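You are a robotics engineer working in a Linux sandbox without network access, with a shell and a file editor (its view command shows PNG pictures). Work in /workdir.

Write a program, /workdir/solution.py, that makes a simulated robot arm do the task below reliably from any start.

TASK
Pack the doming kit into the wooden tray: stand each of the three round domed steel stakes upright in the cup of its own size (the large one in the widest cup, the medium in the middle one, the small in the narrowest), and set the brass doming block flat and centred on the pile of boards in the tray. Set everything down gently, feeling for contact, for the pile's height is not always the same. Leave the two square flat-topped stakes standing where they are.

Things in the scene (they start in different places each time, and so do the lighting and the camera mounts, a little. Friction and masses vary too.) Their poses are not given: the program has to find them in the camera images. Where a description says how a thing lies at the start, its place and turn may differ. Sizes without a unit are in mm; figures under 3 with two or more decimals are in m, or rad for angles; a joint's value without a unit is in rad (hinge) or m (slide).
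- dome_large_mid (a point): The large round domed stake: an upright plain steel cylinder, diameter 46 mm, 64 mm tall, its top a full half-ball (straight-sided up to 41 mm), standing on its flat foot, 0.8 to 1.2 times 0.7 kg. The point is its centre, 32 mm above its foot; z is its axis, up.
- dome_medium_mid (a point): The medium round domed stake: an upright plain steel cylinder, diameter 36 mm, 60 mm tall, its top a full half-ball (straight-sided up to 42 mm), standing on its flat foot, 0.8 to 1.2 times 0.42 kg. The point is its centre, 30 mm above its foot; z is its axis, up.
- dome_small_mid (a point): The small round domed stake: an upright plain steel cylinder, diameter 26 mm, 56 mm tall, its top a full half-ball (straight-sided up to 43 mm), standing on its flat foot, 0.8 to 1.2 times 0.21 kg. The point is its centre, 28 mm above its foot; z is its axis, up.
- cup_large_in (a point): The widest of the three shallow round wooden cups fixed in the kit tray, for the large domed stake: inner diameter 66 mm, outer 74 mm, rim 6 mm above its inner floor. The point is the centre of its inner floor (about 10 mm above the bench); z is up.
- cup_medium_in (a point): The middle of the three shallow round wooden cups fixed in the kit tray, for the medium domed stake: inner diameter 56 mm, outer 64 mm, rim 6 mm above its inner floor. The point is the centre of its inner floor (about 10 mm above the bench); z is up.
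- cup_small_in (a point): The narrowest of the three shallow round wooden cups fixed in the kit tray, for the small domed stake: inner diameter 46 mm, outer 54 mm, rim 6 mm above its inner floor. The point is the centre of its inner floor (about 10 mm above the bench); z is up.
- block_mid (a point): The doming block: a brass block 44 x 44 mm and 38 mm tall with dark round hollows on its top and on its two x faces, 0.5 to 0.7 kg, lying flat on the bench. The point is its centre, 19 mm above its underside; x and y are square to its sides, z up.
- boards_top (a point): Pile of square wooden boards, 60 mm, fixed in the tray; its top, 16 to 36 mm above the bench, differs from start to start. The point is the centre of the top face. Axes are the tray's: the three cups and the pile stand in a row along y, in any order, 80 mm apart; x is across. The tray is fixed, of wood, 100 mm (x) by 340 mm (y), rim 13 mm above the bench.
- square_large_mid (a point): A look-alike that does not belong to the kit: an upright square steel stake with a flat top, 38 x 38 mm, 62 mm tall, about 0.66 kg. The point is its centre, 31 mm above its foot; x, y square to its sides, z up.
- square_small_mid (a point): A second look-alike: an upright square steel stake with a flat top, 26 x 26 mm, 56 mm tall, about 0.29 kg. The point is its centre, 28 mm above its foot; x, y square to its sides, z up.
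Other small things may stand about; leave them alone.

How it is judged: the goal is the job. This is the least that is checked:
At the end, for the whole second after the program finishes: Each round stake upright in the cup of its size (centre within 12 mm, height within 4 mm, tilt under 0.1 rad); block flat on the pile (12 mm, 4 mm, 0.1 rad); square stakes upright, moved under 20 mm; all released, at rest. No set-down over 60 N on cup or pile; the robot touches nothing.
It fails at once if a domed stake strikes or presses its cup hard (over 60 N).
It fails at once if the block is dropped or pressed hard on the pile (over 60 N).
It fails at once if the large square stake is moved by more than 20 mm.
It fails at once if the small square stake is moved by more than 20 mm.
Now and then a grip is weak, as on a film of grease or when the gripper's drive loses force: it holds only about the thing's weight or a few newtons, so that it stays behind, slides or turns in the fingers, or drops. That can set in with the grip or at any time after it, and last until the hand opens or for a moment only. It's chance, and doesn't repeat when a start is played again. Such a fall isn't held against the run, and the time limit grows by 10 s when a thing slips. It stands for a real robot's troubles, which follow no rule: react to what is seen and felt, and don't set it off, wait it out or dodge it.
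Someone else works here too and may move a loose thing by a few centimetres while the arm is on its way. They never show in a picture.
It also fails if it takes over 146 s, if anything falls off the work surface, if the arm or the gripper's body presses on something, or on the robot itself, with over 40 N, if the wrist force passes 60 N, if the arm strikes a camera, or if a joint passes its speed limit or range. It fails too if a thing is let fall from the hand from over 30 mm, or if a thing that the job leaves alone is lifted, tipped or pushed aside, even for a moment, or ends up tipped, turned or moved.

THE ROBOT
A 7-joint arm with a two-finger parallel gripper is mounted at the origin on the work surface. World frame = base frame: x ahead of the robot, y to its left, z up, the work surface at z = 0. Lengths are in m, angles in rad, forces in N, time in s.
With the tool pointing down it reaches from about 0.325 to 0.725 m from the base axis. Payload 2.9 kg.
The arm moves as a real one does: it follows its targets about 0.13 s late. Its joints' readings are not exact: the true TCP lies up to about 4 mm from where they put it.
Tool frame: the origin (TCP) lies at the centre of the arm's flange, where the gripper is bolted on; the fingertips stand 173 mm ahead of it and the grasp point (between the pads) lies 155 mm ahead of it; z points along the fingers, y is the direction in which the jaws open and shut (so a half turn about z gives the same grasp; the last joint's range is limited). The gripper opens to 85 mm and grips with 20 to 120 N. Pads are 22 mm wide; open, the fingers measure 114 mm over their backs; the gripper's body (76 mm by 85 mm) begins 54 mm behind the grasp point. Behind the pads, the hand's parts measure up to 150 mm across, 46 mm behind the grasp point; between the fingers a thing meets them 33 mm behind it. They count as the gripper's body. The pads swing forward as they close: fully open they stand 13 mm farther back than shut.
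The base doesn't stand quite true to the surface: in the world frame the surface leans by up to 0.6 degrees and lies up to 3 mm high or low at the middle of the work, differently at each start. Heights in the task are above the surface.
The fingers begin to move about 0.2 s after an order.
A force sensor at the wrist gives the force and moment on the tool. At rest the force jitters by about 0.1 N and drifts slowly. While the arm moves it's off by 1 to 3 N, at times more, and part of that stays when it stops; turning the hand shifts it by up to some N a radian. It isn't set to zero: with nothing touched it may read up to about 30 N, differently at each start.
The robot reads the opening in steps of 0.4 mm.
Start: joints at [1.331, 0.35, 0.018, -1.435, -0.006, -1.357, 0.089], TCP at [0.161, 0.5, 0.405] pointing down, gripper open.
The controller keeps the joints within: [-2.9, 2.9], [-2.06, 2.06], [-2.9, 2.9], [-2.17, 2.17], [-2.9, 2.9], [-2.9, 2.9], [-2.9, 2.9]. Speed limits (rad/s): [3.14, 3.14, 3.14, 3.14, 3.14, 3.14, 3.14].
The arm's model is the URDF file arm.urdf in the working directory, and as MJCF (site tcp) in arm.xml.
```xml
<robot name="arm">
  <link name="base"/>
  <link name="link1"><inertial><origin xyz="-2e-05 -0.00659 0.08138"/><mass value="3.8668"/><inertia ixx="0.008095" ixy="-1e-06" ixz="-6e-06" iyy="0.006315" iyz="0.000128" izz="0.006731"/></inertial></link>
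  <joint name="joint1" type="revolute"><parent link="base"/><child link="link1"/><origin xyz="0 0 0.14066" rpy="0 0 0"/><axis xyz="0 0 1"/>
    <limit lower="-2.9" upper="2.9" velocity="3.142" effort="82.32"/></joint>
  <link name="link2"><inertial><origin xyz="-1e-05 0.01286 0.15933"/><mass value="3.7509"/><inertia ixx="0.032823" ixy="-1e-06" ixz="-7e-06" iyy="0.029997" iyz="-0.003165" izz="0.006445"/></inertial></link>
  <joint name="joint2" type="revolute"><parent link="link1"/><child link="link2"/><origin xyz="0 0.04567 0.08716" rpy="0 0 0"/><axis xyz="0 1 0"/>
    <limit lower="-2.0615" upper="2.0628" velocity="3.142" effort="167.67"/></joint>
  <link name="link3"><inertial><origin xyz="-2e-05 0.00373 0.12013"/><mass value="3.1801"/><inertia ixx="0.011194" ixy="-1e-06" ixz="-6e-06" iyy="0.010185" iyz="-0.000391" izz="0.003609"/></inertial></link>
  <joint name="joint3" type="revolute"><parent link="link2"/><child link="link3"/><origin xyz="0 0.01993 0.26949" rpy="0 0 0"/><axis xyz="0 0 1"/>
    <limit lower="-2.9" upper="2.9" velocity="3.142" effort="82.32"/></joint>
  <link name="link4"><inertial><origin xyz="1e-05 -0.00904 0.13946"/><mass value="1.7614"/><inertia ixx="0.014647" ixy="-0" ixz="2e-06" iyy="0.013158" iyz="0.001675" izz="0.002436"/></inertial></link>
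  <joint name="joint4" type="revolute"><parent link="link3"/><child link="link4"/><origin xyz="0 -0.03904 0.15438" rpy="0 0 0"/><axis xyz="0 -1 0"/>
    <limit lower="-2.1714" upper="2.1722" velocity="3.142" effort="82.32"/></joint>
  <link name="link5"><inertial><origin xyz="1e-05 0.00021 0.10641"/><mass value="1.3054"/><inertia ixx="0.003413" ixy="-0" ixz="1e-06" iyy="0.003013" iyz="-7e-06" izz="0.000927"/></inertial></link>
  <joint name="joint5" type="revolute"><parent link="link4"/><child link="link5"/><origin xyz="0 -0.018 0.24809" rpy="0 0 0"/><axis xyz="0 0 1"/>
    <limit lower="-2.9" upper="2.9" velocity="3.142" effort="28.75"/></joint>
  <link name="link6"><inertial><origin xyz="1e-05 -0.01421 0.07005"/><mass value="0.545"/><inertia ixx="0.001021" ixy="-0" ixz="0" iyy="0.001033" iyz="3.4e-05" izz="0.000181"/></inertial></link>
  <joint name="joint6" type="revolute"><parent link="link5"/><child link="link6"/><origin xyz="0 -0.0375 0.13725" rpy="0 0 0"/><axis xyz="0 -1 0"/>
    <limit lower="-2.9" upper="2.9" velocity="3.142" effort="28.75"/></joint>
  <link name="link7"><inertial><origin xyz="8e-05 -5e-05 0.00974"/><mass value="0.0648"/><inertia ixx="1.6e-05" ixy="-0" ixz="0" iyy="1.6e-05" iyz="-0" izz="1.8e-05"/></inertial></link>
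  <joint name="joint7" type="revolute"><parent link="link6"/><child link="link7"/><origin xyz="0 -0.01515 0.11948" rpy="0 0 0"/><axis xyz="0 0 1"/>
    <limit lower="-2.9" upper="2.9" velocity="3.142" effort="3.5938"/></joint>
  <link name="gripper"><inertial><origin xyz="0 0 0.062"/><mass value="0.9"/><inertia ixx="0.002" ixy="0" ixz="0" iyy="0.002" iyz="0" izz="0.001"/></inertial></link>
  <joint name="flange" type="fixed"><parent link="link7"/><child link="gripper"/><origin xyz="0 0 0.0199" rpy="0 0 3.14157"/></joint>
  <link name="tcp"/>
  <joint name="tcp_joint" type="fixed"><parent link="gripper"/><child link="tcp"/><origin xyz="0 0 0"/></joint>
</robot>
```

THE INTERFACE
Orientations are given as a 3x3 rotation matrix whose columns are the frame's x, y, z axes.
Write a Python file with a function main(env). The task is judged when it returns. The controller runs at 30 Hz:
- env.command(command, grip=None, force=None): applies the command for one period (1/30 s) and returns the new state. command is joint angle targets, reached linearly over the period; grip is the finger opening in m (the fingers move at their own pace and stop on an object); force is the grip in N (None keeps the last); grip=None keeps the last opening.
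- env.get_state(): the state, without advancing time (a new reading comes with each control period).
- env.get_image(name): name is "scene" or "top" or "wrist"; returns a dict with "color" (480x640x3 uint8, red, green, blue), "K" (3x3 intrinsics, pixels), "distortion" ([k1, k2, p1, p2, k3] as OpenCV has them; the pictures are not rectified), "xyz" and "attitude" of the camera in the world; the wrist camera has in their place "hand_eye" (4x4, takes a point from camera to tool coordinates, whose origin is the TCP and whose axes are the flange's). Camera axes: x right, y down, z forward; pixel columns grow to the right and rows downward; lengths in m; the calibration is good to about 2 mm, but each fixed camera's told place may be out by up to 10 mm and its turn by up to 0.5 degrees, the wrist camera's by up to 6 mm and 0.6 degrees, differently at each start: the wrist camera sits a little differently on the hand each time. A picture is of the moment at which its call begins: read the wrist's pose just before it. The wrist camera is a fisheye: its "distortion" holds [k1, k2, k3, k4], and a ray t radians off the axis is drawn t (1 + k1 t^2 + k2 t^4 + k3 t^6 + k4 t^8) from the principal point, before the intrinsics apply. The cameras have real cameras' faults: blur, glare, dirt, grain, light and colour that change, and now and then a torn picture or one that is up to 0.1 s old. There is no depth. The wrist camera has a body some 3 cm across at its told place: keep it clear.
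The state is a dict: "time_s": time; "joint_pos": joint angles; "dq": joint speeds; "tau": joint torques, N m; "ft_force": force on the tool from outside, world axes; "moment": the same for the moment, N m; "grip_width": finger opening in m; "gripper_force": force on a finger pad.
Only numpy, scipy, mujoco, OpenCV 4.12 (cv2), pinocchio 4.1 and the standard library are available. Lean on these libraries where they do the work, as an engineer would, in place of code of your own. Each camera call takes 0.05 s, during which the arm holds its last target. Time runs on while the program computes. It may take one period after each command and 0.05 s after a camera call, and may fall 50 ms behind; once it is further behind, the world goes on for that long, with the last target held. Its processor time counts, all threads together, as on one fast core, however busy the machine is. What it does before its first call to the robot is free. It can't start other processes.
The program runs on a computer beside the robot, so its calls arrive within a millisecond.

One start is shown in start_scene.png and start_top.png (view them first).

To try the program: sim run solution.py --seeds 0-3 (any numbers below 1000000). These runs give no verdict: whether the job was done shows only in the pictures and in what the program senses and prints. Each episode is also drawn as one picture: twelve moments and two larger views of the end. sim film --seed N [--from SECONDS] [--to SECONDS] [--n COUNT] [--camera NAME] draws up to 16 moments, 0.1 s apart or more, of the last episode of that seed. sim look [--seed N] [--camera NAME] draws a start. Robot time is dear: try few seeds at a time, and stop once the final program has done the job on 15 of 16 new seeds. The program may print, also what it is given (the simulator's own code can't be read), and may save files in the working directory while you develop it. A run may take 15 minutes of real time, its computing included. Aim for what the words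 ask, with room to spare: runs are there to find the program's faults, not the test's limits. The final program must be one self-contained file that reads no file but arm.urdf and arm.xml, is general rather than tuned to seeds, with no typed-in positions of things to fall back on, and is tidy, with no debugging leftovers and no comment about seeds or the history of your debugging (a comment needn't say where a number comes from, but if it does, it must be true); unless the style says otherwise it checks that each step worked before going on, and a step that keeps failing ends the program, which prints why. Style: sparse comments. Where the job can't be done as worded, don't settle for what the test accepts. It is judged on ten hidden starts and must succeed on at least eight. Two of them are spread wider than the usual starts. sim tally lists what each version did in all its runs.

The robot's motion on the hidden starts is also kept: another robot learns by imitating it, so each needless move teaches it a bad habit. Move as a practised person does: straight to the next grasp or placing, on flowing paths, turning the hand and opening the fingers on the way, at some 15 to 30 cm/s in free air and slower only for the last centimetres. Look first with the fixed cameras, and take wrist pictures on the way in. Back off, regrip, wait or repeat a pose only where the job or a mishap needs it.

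View /workdir/start_scene.png

View /workdir/start_top.png

```bash
cd /workdir; ls -la; cat arm.xml; sim --help; nproc; python -V
```

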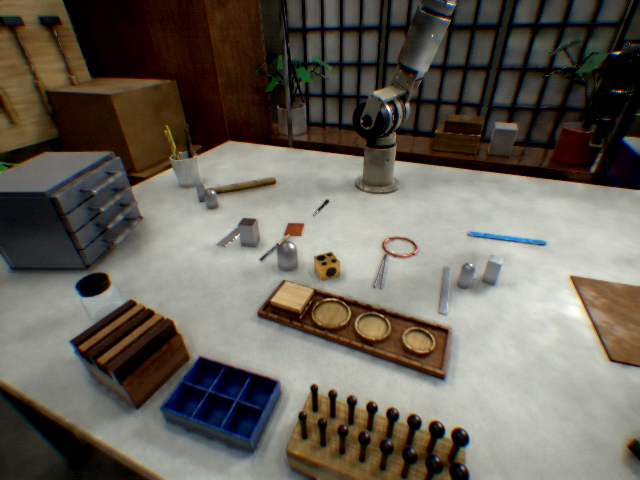

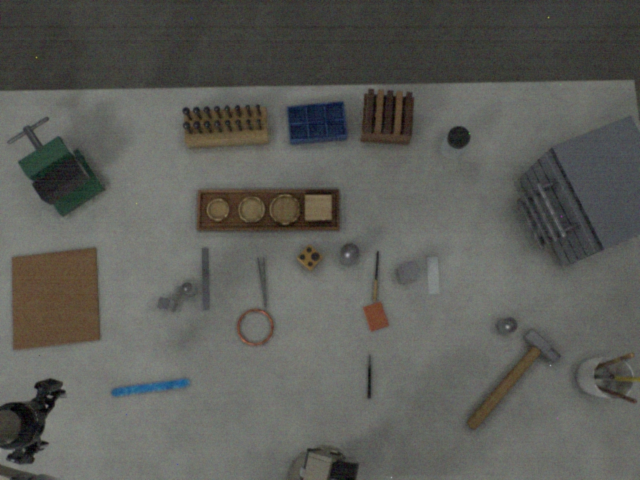

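```text
total 872
drwxr-xr-x  3 agent agent   4096 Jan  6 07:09 .
drwxr-xr-x 23 root  root    4096 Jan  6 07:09 ..
-rw-r--r--  1 agent agent   3468 Jan  1  1970 arm.urdf
-rw-r--r--  1 agent agent   2413 Jan  1  1970 arm.xml
drwxr-xr-x  2 agent agent   4096 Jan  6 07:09 pics
-rw-r--r--  1 agent agent 445015 Jan  1  1970 start_scene.png
-rw-r--r--  1 agent agent 424676 Jan  1  1970 start_top.png
<mujoco model="arm">
  <compiler angle="radian" eulerseq="XYZ"/>
  <worldbody>
    <body name="link1" pos="0 0 0.14066" euler="0 0 0">
      <joint name="joint1" axis="0 0 1" range="-2.9 2.9" armature="0.444"/>
      <inertial pos="-2e-05 -0.00659 0.08138" mass="3.8668" fullinertia="0.008095 0.006315 0.006731 -1e-06 -6e-06 0.000128"/>
      <body name="link2" pos="0 0.04567 0.08716" euler="0 0 0">
        <joint name="joint2" axis="0 1 0" range="-2.0615 2.0628" armature="0.883"/>
        <inertial pos="-1e-05 0.01286 0.15933" mass="3.7509" fullinertia="0.032823 0.029997 0.006445 -1e-06 -7e-06 -0.003165"/>
        <body name="link3" pos="0 0.01993 0.26949" euler="0 0 0">
          <joint name="joint3" axis="0 0 1" range="-2.9 2.9" armature="0.227"/>
          <inertial pos="-2e-05 0.00373 0.12013" mass="3.1801" fullinertia="0.011194 0.010185 0.003609 -1e-06 -6e-06 -0.000391"/>
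          <body name="link4" pos="0 -0.03904 0.15438" euler="0 0 0">
            <joint name="joint4" axis="0 -1 0" range="-2.1714 2.1722" armature="0.268"/>
            <inertial pos="1e-05 -0.00904 0.13946" mass="1.7614" fullinertia="0.014647 0.013158 0.002436 -0 2e-06 0.001675"/>
            <body name="link5" pos="0 -0.018 0.24809" euler="0 0 0">
              <joint name="joint5" axis="0 0 1" range="-2.9 2.9" armature="0.0389"/>
              <inertial pos="1e-05 0.00021 0.10641" mass="1.3054" fullinertia="0.003413 0.003013 0.000927 -0 1e-06 -7e-06"/>
              <body name="link6" pos="0 -0.0375 0.13725" euler="0 0 0">
                <joint name="joint6" axis="0 -1 0" range="-2.9 2.9" armature="0.0378"/>
                <inertial pos="1e-05 -0.01421 0.07005" mass="0.545" fullinertia="0.001021 0.001033 0.000181 -0 0 3.4e-05"/>
                <body name="link7" pos="0 -0.01515 0.11948" euler="0 0 0">
                  <joint name="joint7" axis="0 0 1" range="-2.9 2.9" armature="0.00314"/>
                  <inertial pos="8e-05 -5e-05 0.00974" mass="0.0648" fullinertia="1.6e-05 1.6e-05 1.8e-05 -0 0 -0"/>
                  <body name="gripper" pos="0 0 0.0199" euler="0 0 3.14157">
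                    <inertial pos="0 0 0.062" mass="0.9" diaginertia="0.002 0.002 0.001"/>
                    <site name="tcp" pos="0 0 0"/>
                  </body>
                </body>
              </body>
            </body>
          </body>
        </body>
      </body>
    </body>
  </worldbody>
</mujoco>usage: sim [-h] {run,look,film,tally} ...

positional arguments:
  {run,look,film,tally}

options:
  -h, --help            show this help message and exit
4
Python 3.13.15
```

```bash
cd /workdir; for c in run look film tally; do sim $c --help; done; ls pics; sim tally; python -c "import matplotlib; print(matplotlib.__version__)"; pip list 2>/dev/null; which gcc
```

```text
usage: sim run [-h] [--seeds SEEDS] [--film] program

positional arguments:
  program

options:
  -h, --help     show this help message and exit
  --seeds SEEDS
  --film
usage: sim look [-h] [--seed SEED] [--camera CAMERA]

options:
  -h, --help       show this help message and exit
  --seed SEED
  --camera CAMERA
usage: sim film [-h] [--seed SEED] [--from START] [--to STOP] [--n N]
                [--camera CAMERA]

options:
  -h, --help       show this help message and exit
  --seed SEED
  --from START
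  --to STOP
  --n N
  --camera CAMERA
usage: sim tally [-h] [program]

positional arguments:
  program

options:
  -h, --help  show this help message and exit
no runs yet
Traceback (most recent call last):
  File "<string>", line 1, in <module>
    import matplotlib; print(matplotlib.__version__)
    ^^^^^^^^^^^^^^^^^
ModuleNotFoundError: No module named 'matplotlib'
which: no gcc in (/usr/local/sbin:/usr/local/bin:/usr/sbin:/usr/bin:/sbin:/bin)
```

```bash
cd /workdir; time sim look --seed 1; sim look --seed 1 --camera wrist; sim look --seed 2 --camera top; ls -la pics
```

```text
picture: /workdir/pics/look_1.png
picture: /workdir/pics/look_2.png
picture: /workdir/pics/look_3.png
total 1044
drwxr-xr-x 2 agent agent   4096 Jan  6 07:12 .
drwxr-xr-x 3 agent agent   4096 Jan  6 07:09 ..
-rw-r--r-- 1 agent agent 375321 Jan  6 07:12 look_1.png
-rw-r--r-- 1 agent agent 348892 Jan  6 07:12 look_2.png
-rw-r--r-- 1 agent agent 328926 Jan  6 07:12 look_3.png

real	0m4.963s
user	0m0.022s
sys	0m0.018s
```

View /workdir/pics/look_1.png

View /workdir/pics/look_2.png

View /workdir/pics/look_3.png

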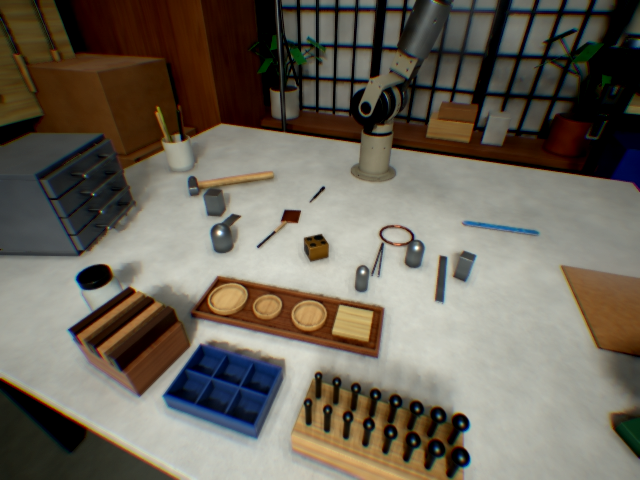

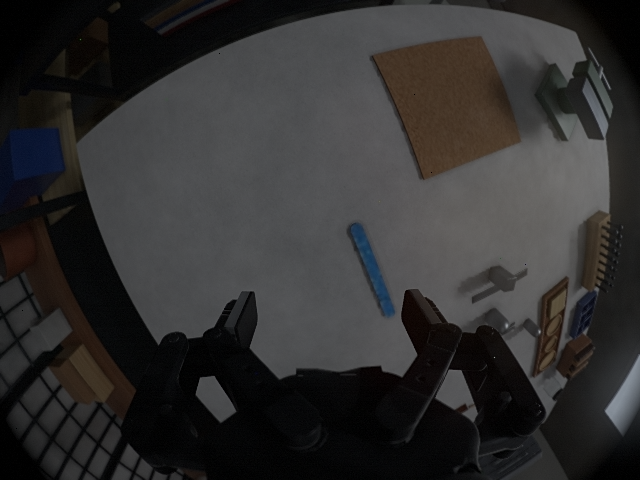

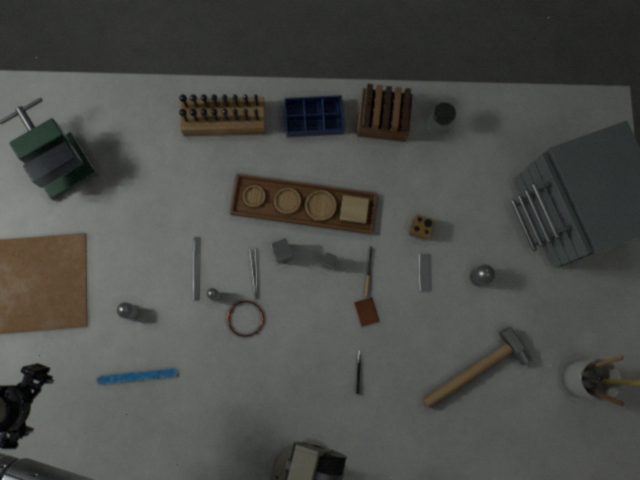

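```bash
cd /workdir; mkdir -p dev data; cat > dev/cap.py <<'E'
import pickle, time, os, numpy as np
def main(env):
    s=env.get_state(); out={'s':s,'im':[]}
    for k in range(3):
        for n in ('scene','top'):
            out['im'].append((n,env.get_image(n)))
    out['im'].append(('wrist',env.get_image('wrist')))
    i=0
    while os.path.exists(f'/workdir/data/cap{i}.pkl'): i+=1
    pickle.dump(out,open(f'/workdir/data/cap{i}.pkl','wb'))
    print(i, env.get_state()['time_s'], [a for a in dir(env) if a[0]!='_'])
    if i<2:
        print(s)
        for n,m in out['im'][-3:]: print(n,{k:v for k,v in m.items() if k!='color'})
E
time sim run dev/cap.py --seeds 0-3; ls data
```

```text
seed 0: ran (1.65 s)
  peaks (forces smoothed over 0.04 s; joint_speed as a share of its limit): {'wrist_N': 0.01, 'joint_speed': 0.0}
  printed:
    3 0.35 ['MotionError', 'command', 'get_image', 'get_state']
seed 1: ran (1.65 s)
  peaks (forces smoothed over 0.04 s; joint_speed as a share of its limit): {'wrist_N': 0.15, 'joint_speed': 0.0}
  printed:
    1 0.35 ['MotionError', 'command', 'get_image', 'get_state']
    {'time_s': 0.0, 'joint_pos': array([ 1.33499851,  0.34980125,  0.02225746, -1.43476121, -0.00640471,
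           -1.35649716,  0.09088278]), 'dq': array([-0.0058146 , -0.00107806,  0.00093139,  0.00361166, -0.00415938,
            0.00199975,  0.00126546]), 'tau': array([-2.37369219e-01, -3.51597835e+01, -1.63959196e+00,  1.73098090e+01,
           -2.06357491e+00, -1.30415158e-03,  2.52500315e-02]), 'ft_force': array([  2.78544374, -17.04355007,  -7.8235742 ]), 'moment': array([-0.19195008,  0.05400693, -0.1965072 ]), 'gripper_force': 0.0, 'grip_width': 0.085536}
    scene {'K': array([[327.95555556,   0.        , 319.5       ],
           [  0.        , 327.95555556, 239.5       ],
           [  0.        ,   0.        ,   1.        ]]), 'distortion': array([-0.0058,  0.0002,  0.    ,  0.    ,  0.    ]), 'xyz': array([1.03496519, 0.21722105, 0.46168849]), 'attitude': array([[-0.3790495 ,  0.53907176, -0.75214567],
           [ 0.92531837,  0.22990121, -0.30154826],
           [ 0.01036305, -0.81027592, -0.58595694]])}
    top {'K': array([[612.06666667,   0.        , 318.96666667],
           [  0.        , 611.29333333, 246.06      ],
           [  0.        ,   0.        ,   1.        ]]), 'distortion': array([0., 0., 0., 0., 0.]), 'xyz': array([ 0.23398676, -0.0016533 ,  1.41823476]), 'attitude': array([[-0.03825711, -0.98051221,  0.19269717],
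           [-0.99921932,  0.03943924,  0.00230109],
           [-0.00985608, -0.19245871, -0.98125558]])}
    wrist {'K': array([[265.145,   0.   , 315.96 ],
           [  0.   , 265.475, 238.75 ],
           [  0.   ,   0.   ,   1.   ]]), 'distortion': array([-1.84e-02, -1.22e-03, -1.33e-03,  4.00e-05]), 'hand_eye': array([[ 9.20553814e-04, -9.52332657e-01, -3.05060099e-01,
             7.83664110e-02],
           [ 9.99999429e-01,  7.10991789e-04,  7.98047960e-04,
            -1.14353833e-02],
           [-5.43111908e-04, -3.05060659e-01,  9.52332767e-01,
             3.06168811e-02],
           [ 0.00000000e+00,  0.00000000e+00,  0.00000000e+00,
             1.00000000e+00]])}
seed 2: ran (1.65 s)
  peaks (forces smoothed over 0.04 s; joint_speed as a share of its limit): {'wrist_N': 0.01, 'joint_speed': 0.0}
  printed:
    0 0.35 ['MotionError', 'command', 'get_image', 'get_state']
    {'time_s': 0.0, 'joint_pos': array([ 1.32751664,  0.34982961,  0.02231818, -1.44132818, -0.00615506,
           -1.35570203,  0.09056461]), 'dq': array([ 0.00163738, -0.00014937,  0.00202974, -0.00259365,  0.00103717,
            0.00140033,  0.00032985]), 'tau': array([-3.39000828e-01, -3.55257557e+01, -1.21857946e+00,  1.23223813e+01,
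           -2.07450152e+00, -6.77986400e-02, -4.44673670e-03]), 'ft_force': array([ -0.68951182,  -6.68084182, -25.99701884]), 'moment': array([ 0.21344347,  0.36217206, -0.09957087]), 'gripper_force': 0.0, 'grip_width': 0.085536}
    scene {'K': array([[327.95555556,   0.        , 319.5       ],
           [  0.        , 327.95555556, 239.5       ],
           [  0.        ,   0.        ,   1.        ]]), 'distortion': array([-0.0058,  0.0002,  0.    ,  0.    ,  0.    ]), 'xyz': array([1.04276161, 0.24684474, 0.48998415]), 'attitude': array([[-0.43194578,  0.5465806 , -0.71740678],
           [ 0.90183015,  0.25188365, -0.35107978],
           [-0.01119036, -0.79862649, -0.60172294]])}
    top {'K': array([[612.06666667,   0.        , 318.96666667],
           [  0.        , 611.29333333, 246.06      ],
           [  0.        ,   0.        ,   1.        ]]), 'distortion': array([0., 0., 0., 0., 0.]), 'xyz': array([0.23451137, 0.00223111, 1.42646486]), 'attitude': array([[ 0.01123704, -0.97947334,  0.20126031],
           [-0.99980782, -0.01423908, -0.01347469],
           [ 0.01606386, -0.20107021, -0.97944511]])}
    wrist {'K': array([[265.145,   0.   , 315.96 ],
           [  0.   , 265.475, 238.75 ],
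           [  0.   ,   0.   ,   1.   ]]), 'distortion': array([-1.84e-02, -1.22e-03, -1.33e-03,  4.00e-05]), 'hand_eye': array([[ 9.20553814e-04, -9.52332657e-01, -3.05060099e-01,
             7.83700929e-02],
           [ 9.99999429e-01,  7.10991789e-04,  7.98047960e-04,
            -1.14345160e-02],
           [-5.43111908e-04, -3.05060659e-01,  9.52332767e-01,
             3.06204484e-02],
           [ 0.00000000e+00,  0.00000000e+00,  0.00000000e+00,
             1.00000000e+00]])}
seed 3: ran (1.65 s)
  peaks (forces smoothed over 0.04 s; joint_speed as a share of its limit): {'wrist_N': 0.86, 'joint_speed': 0.0}
  printed:
    2 0.35 ['MotionError', 'command', 'get_image', 'get_state']
4 run
cap0.pkl
cap1.pkl
cap2.pkl
cap3.pkl

real	0m9.022s
user	0m0.025s
sys	0m0.012s
```

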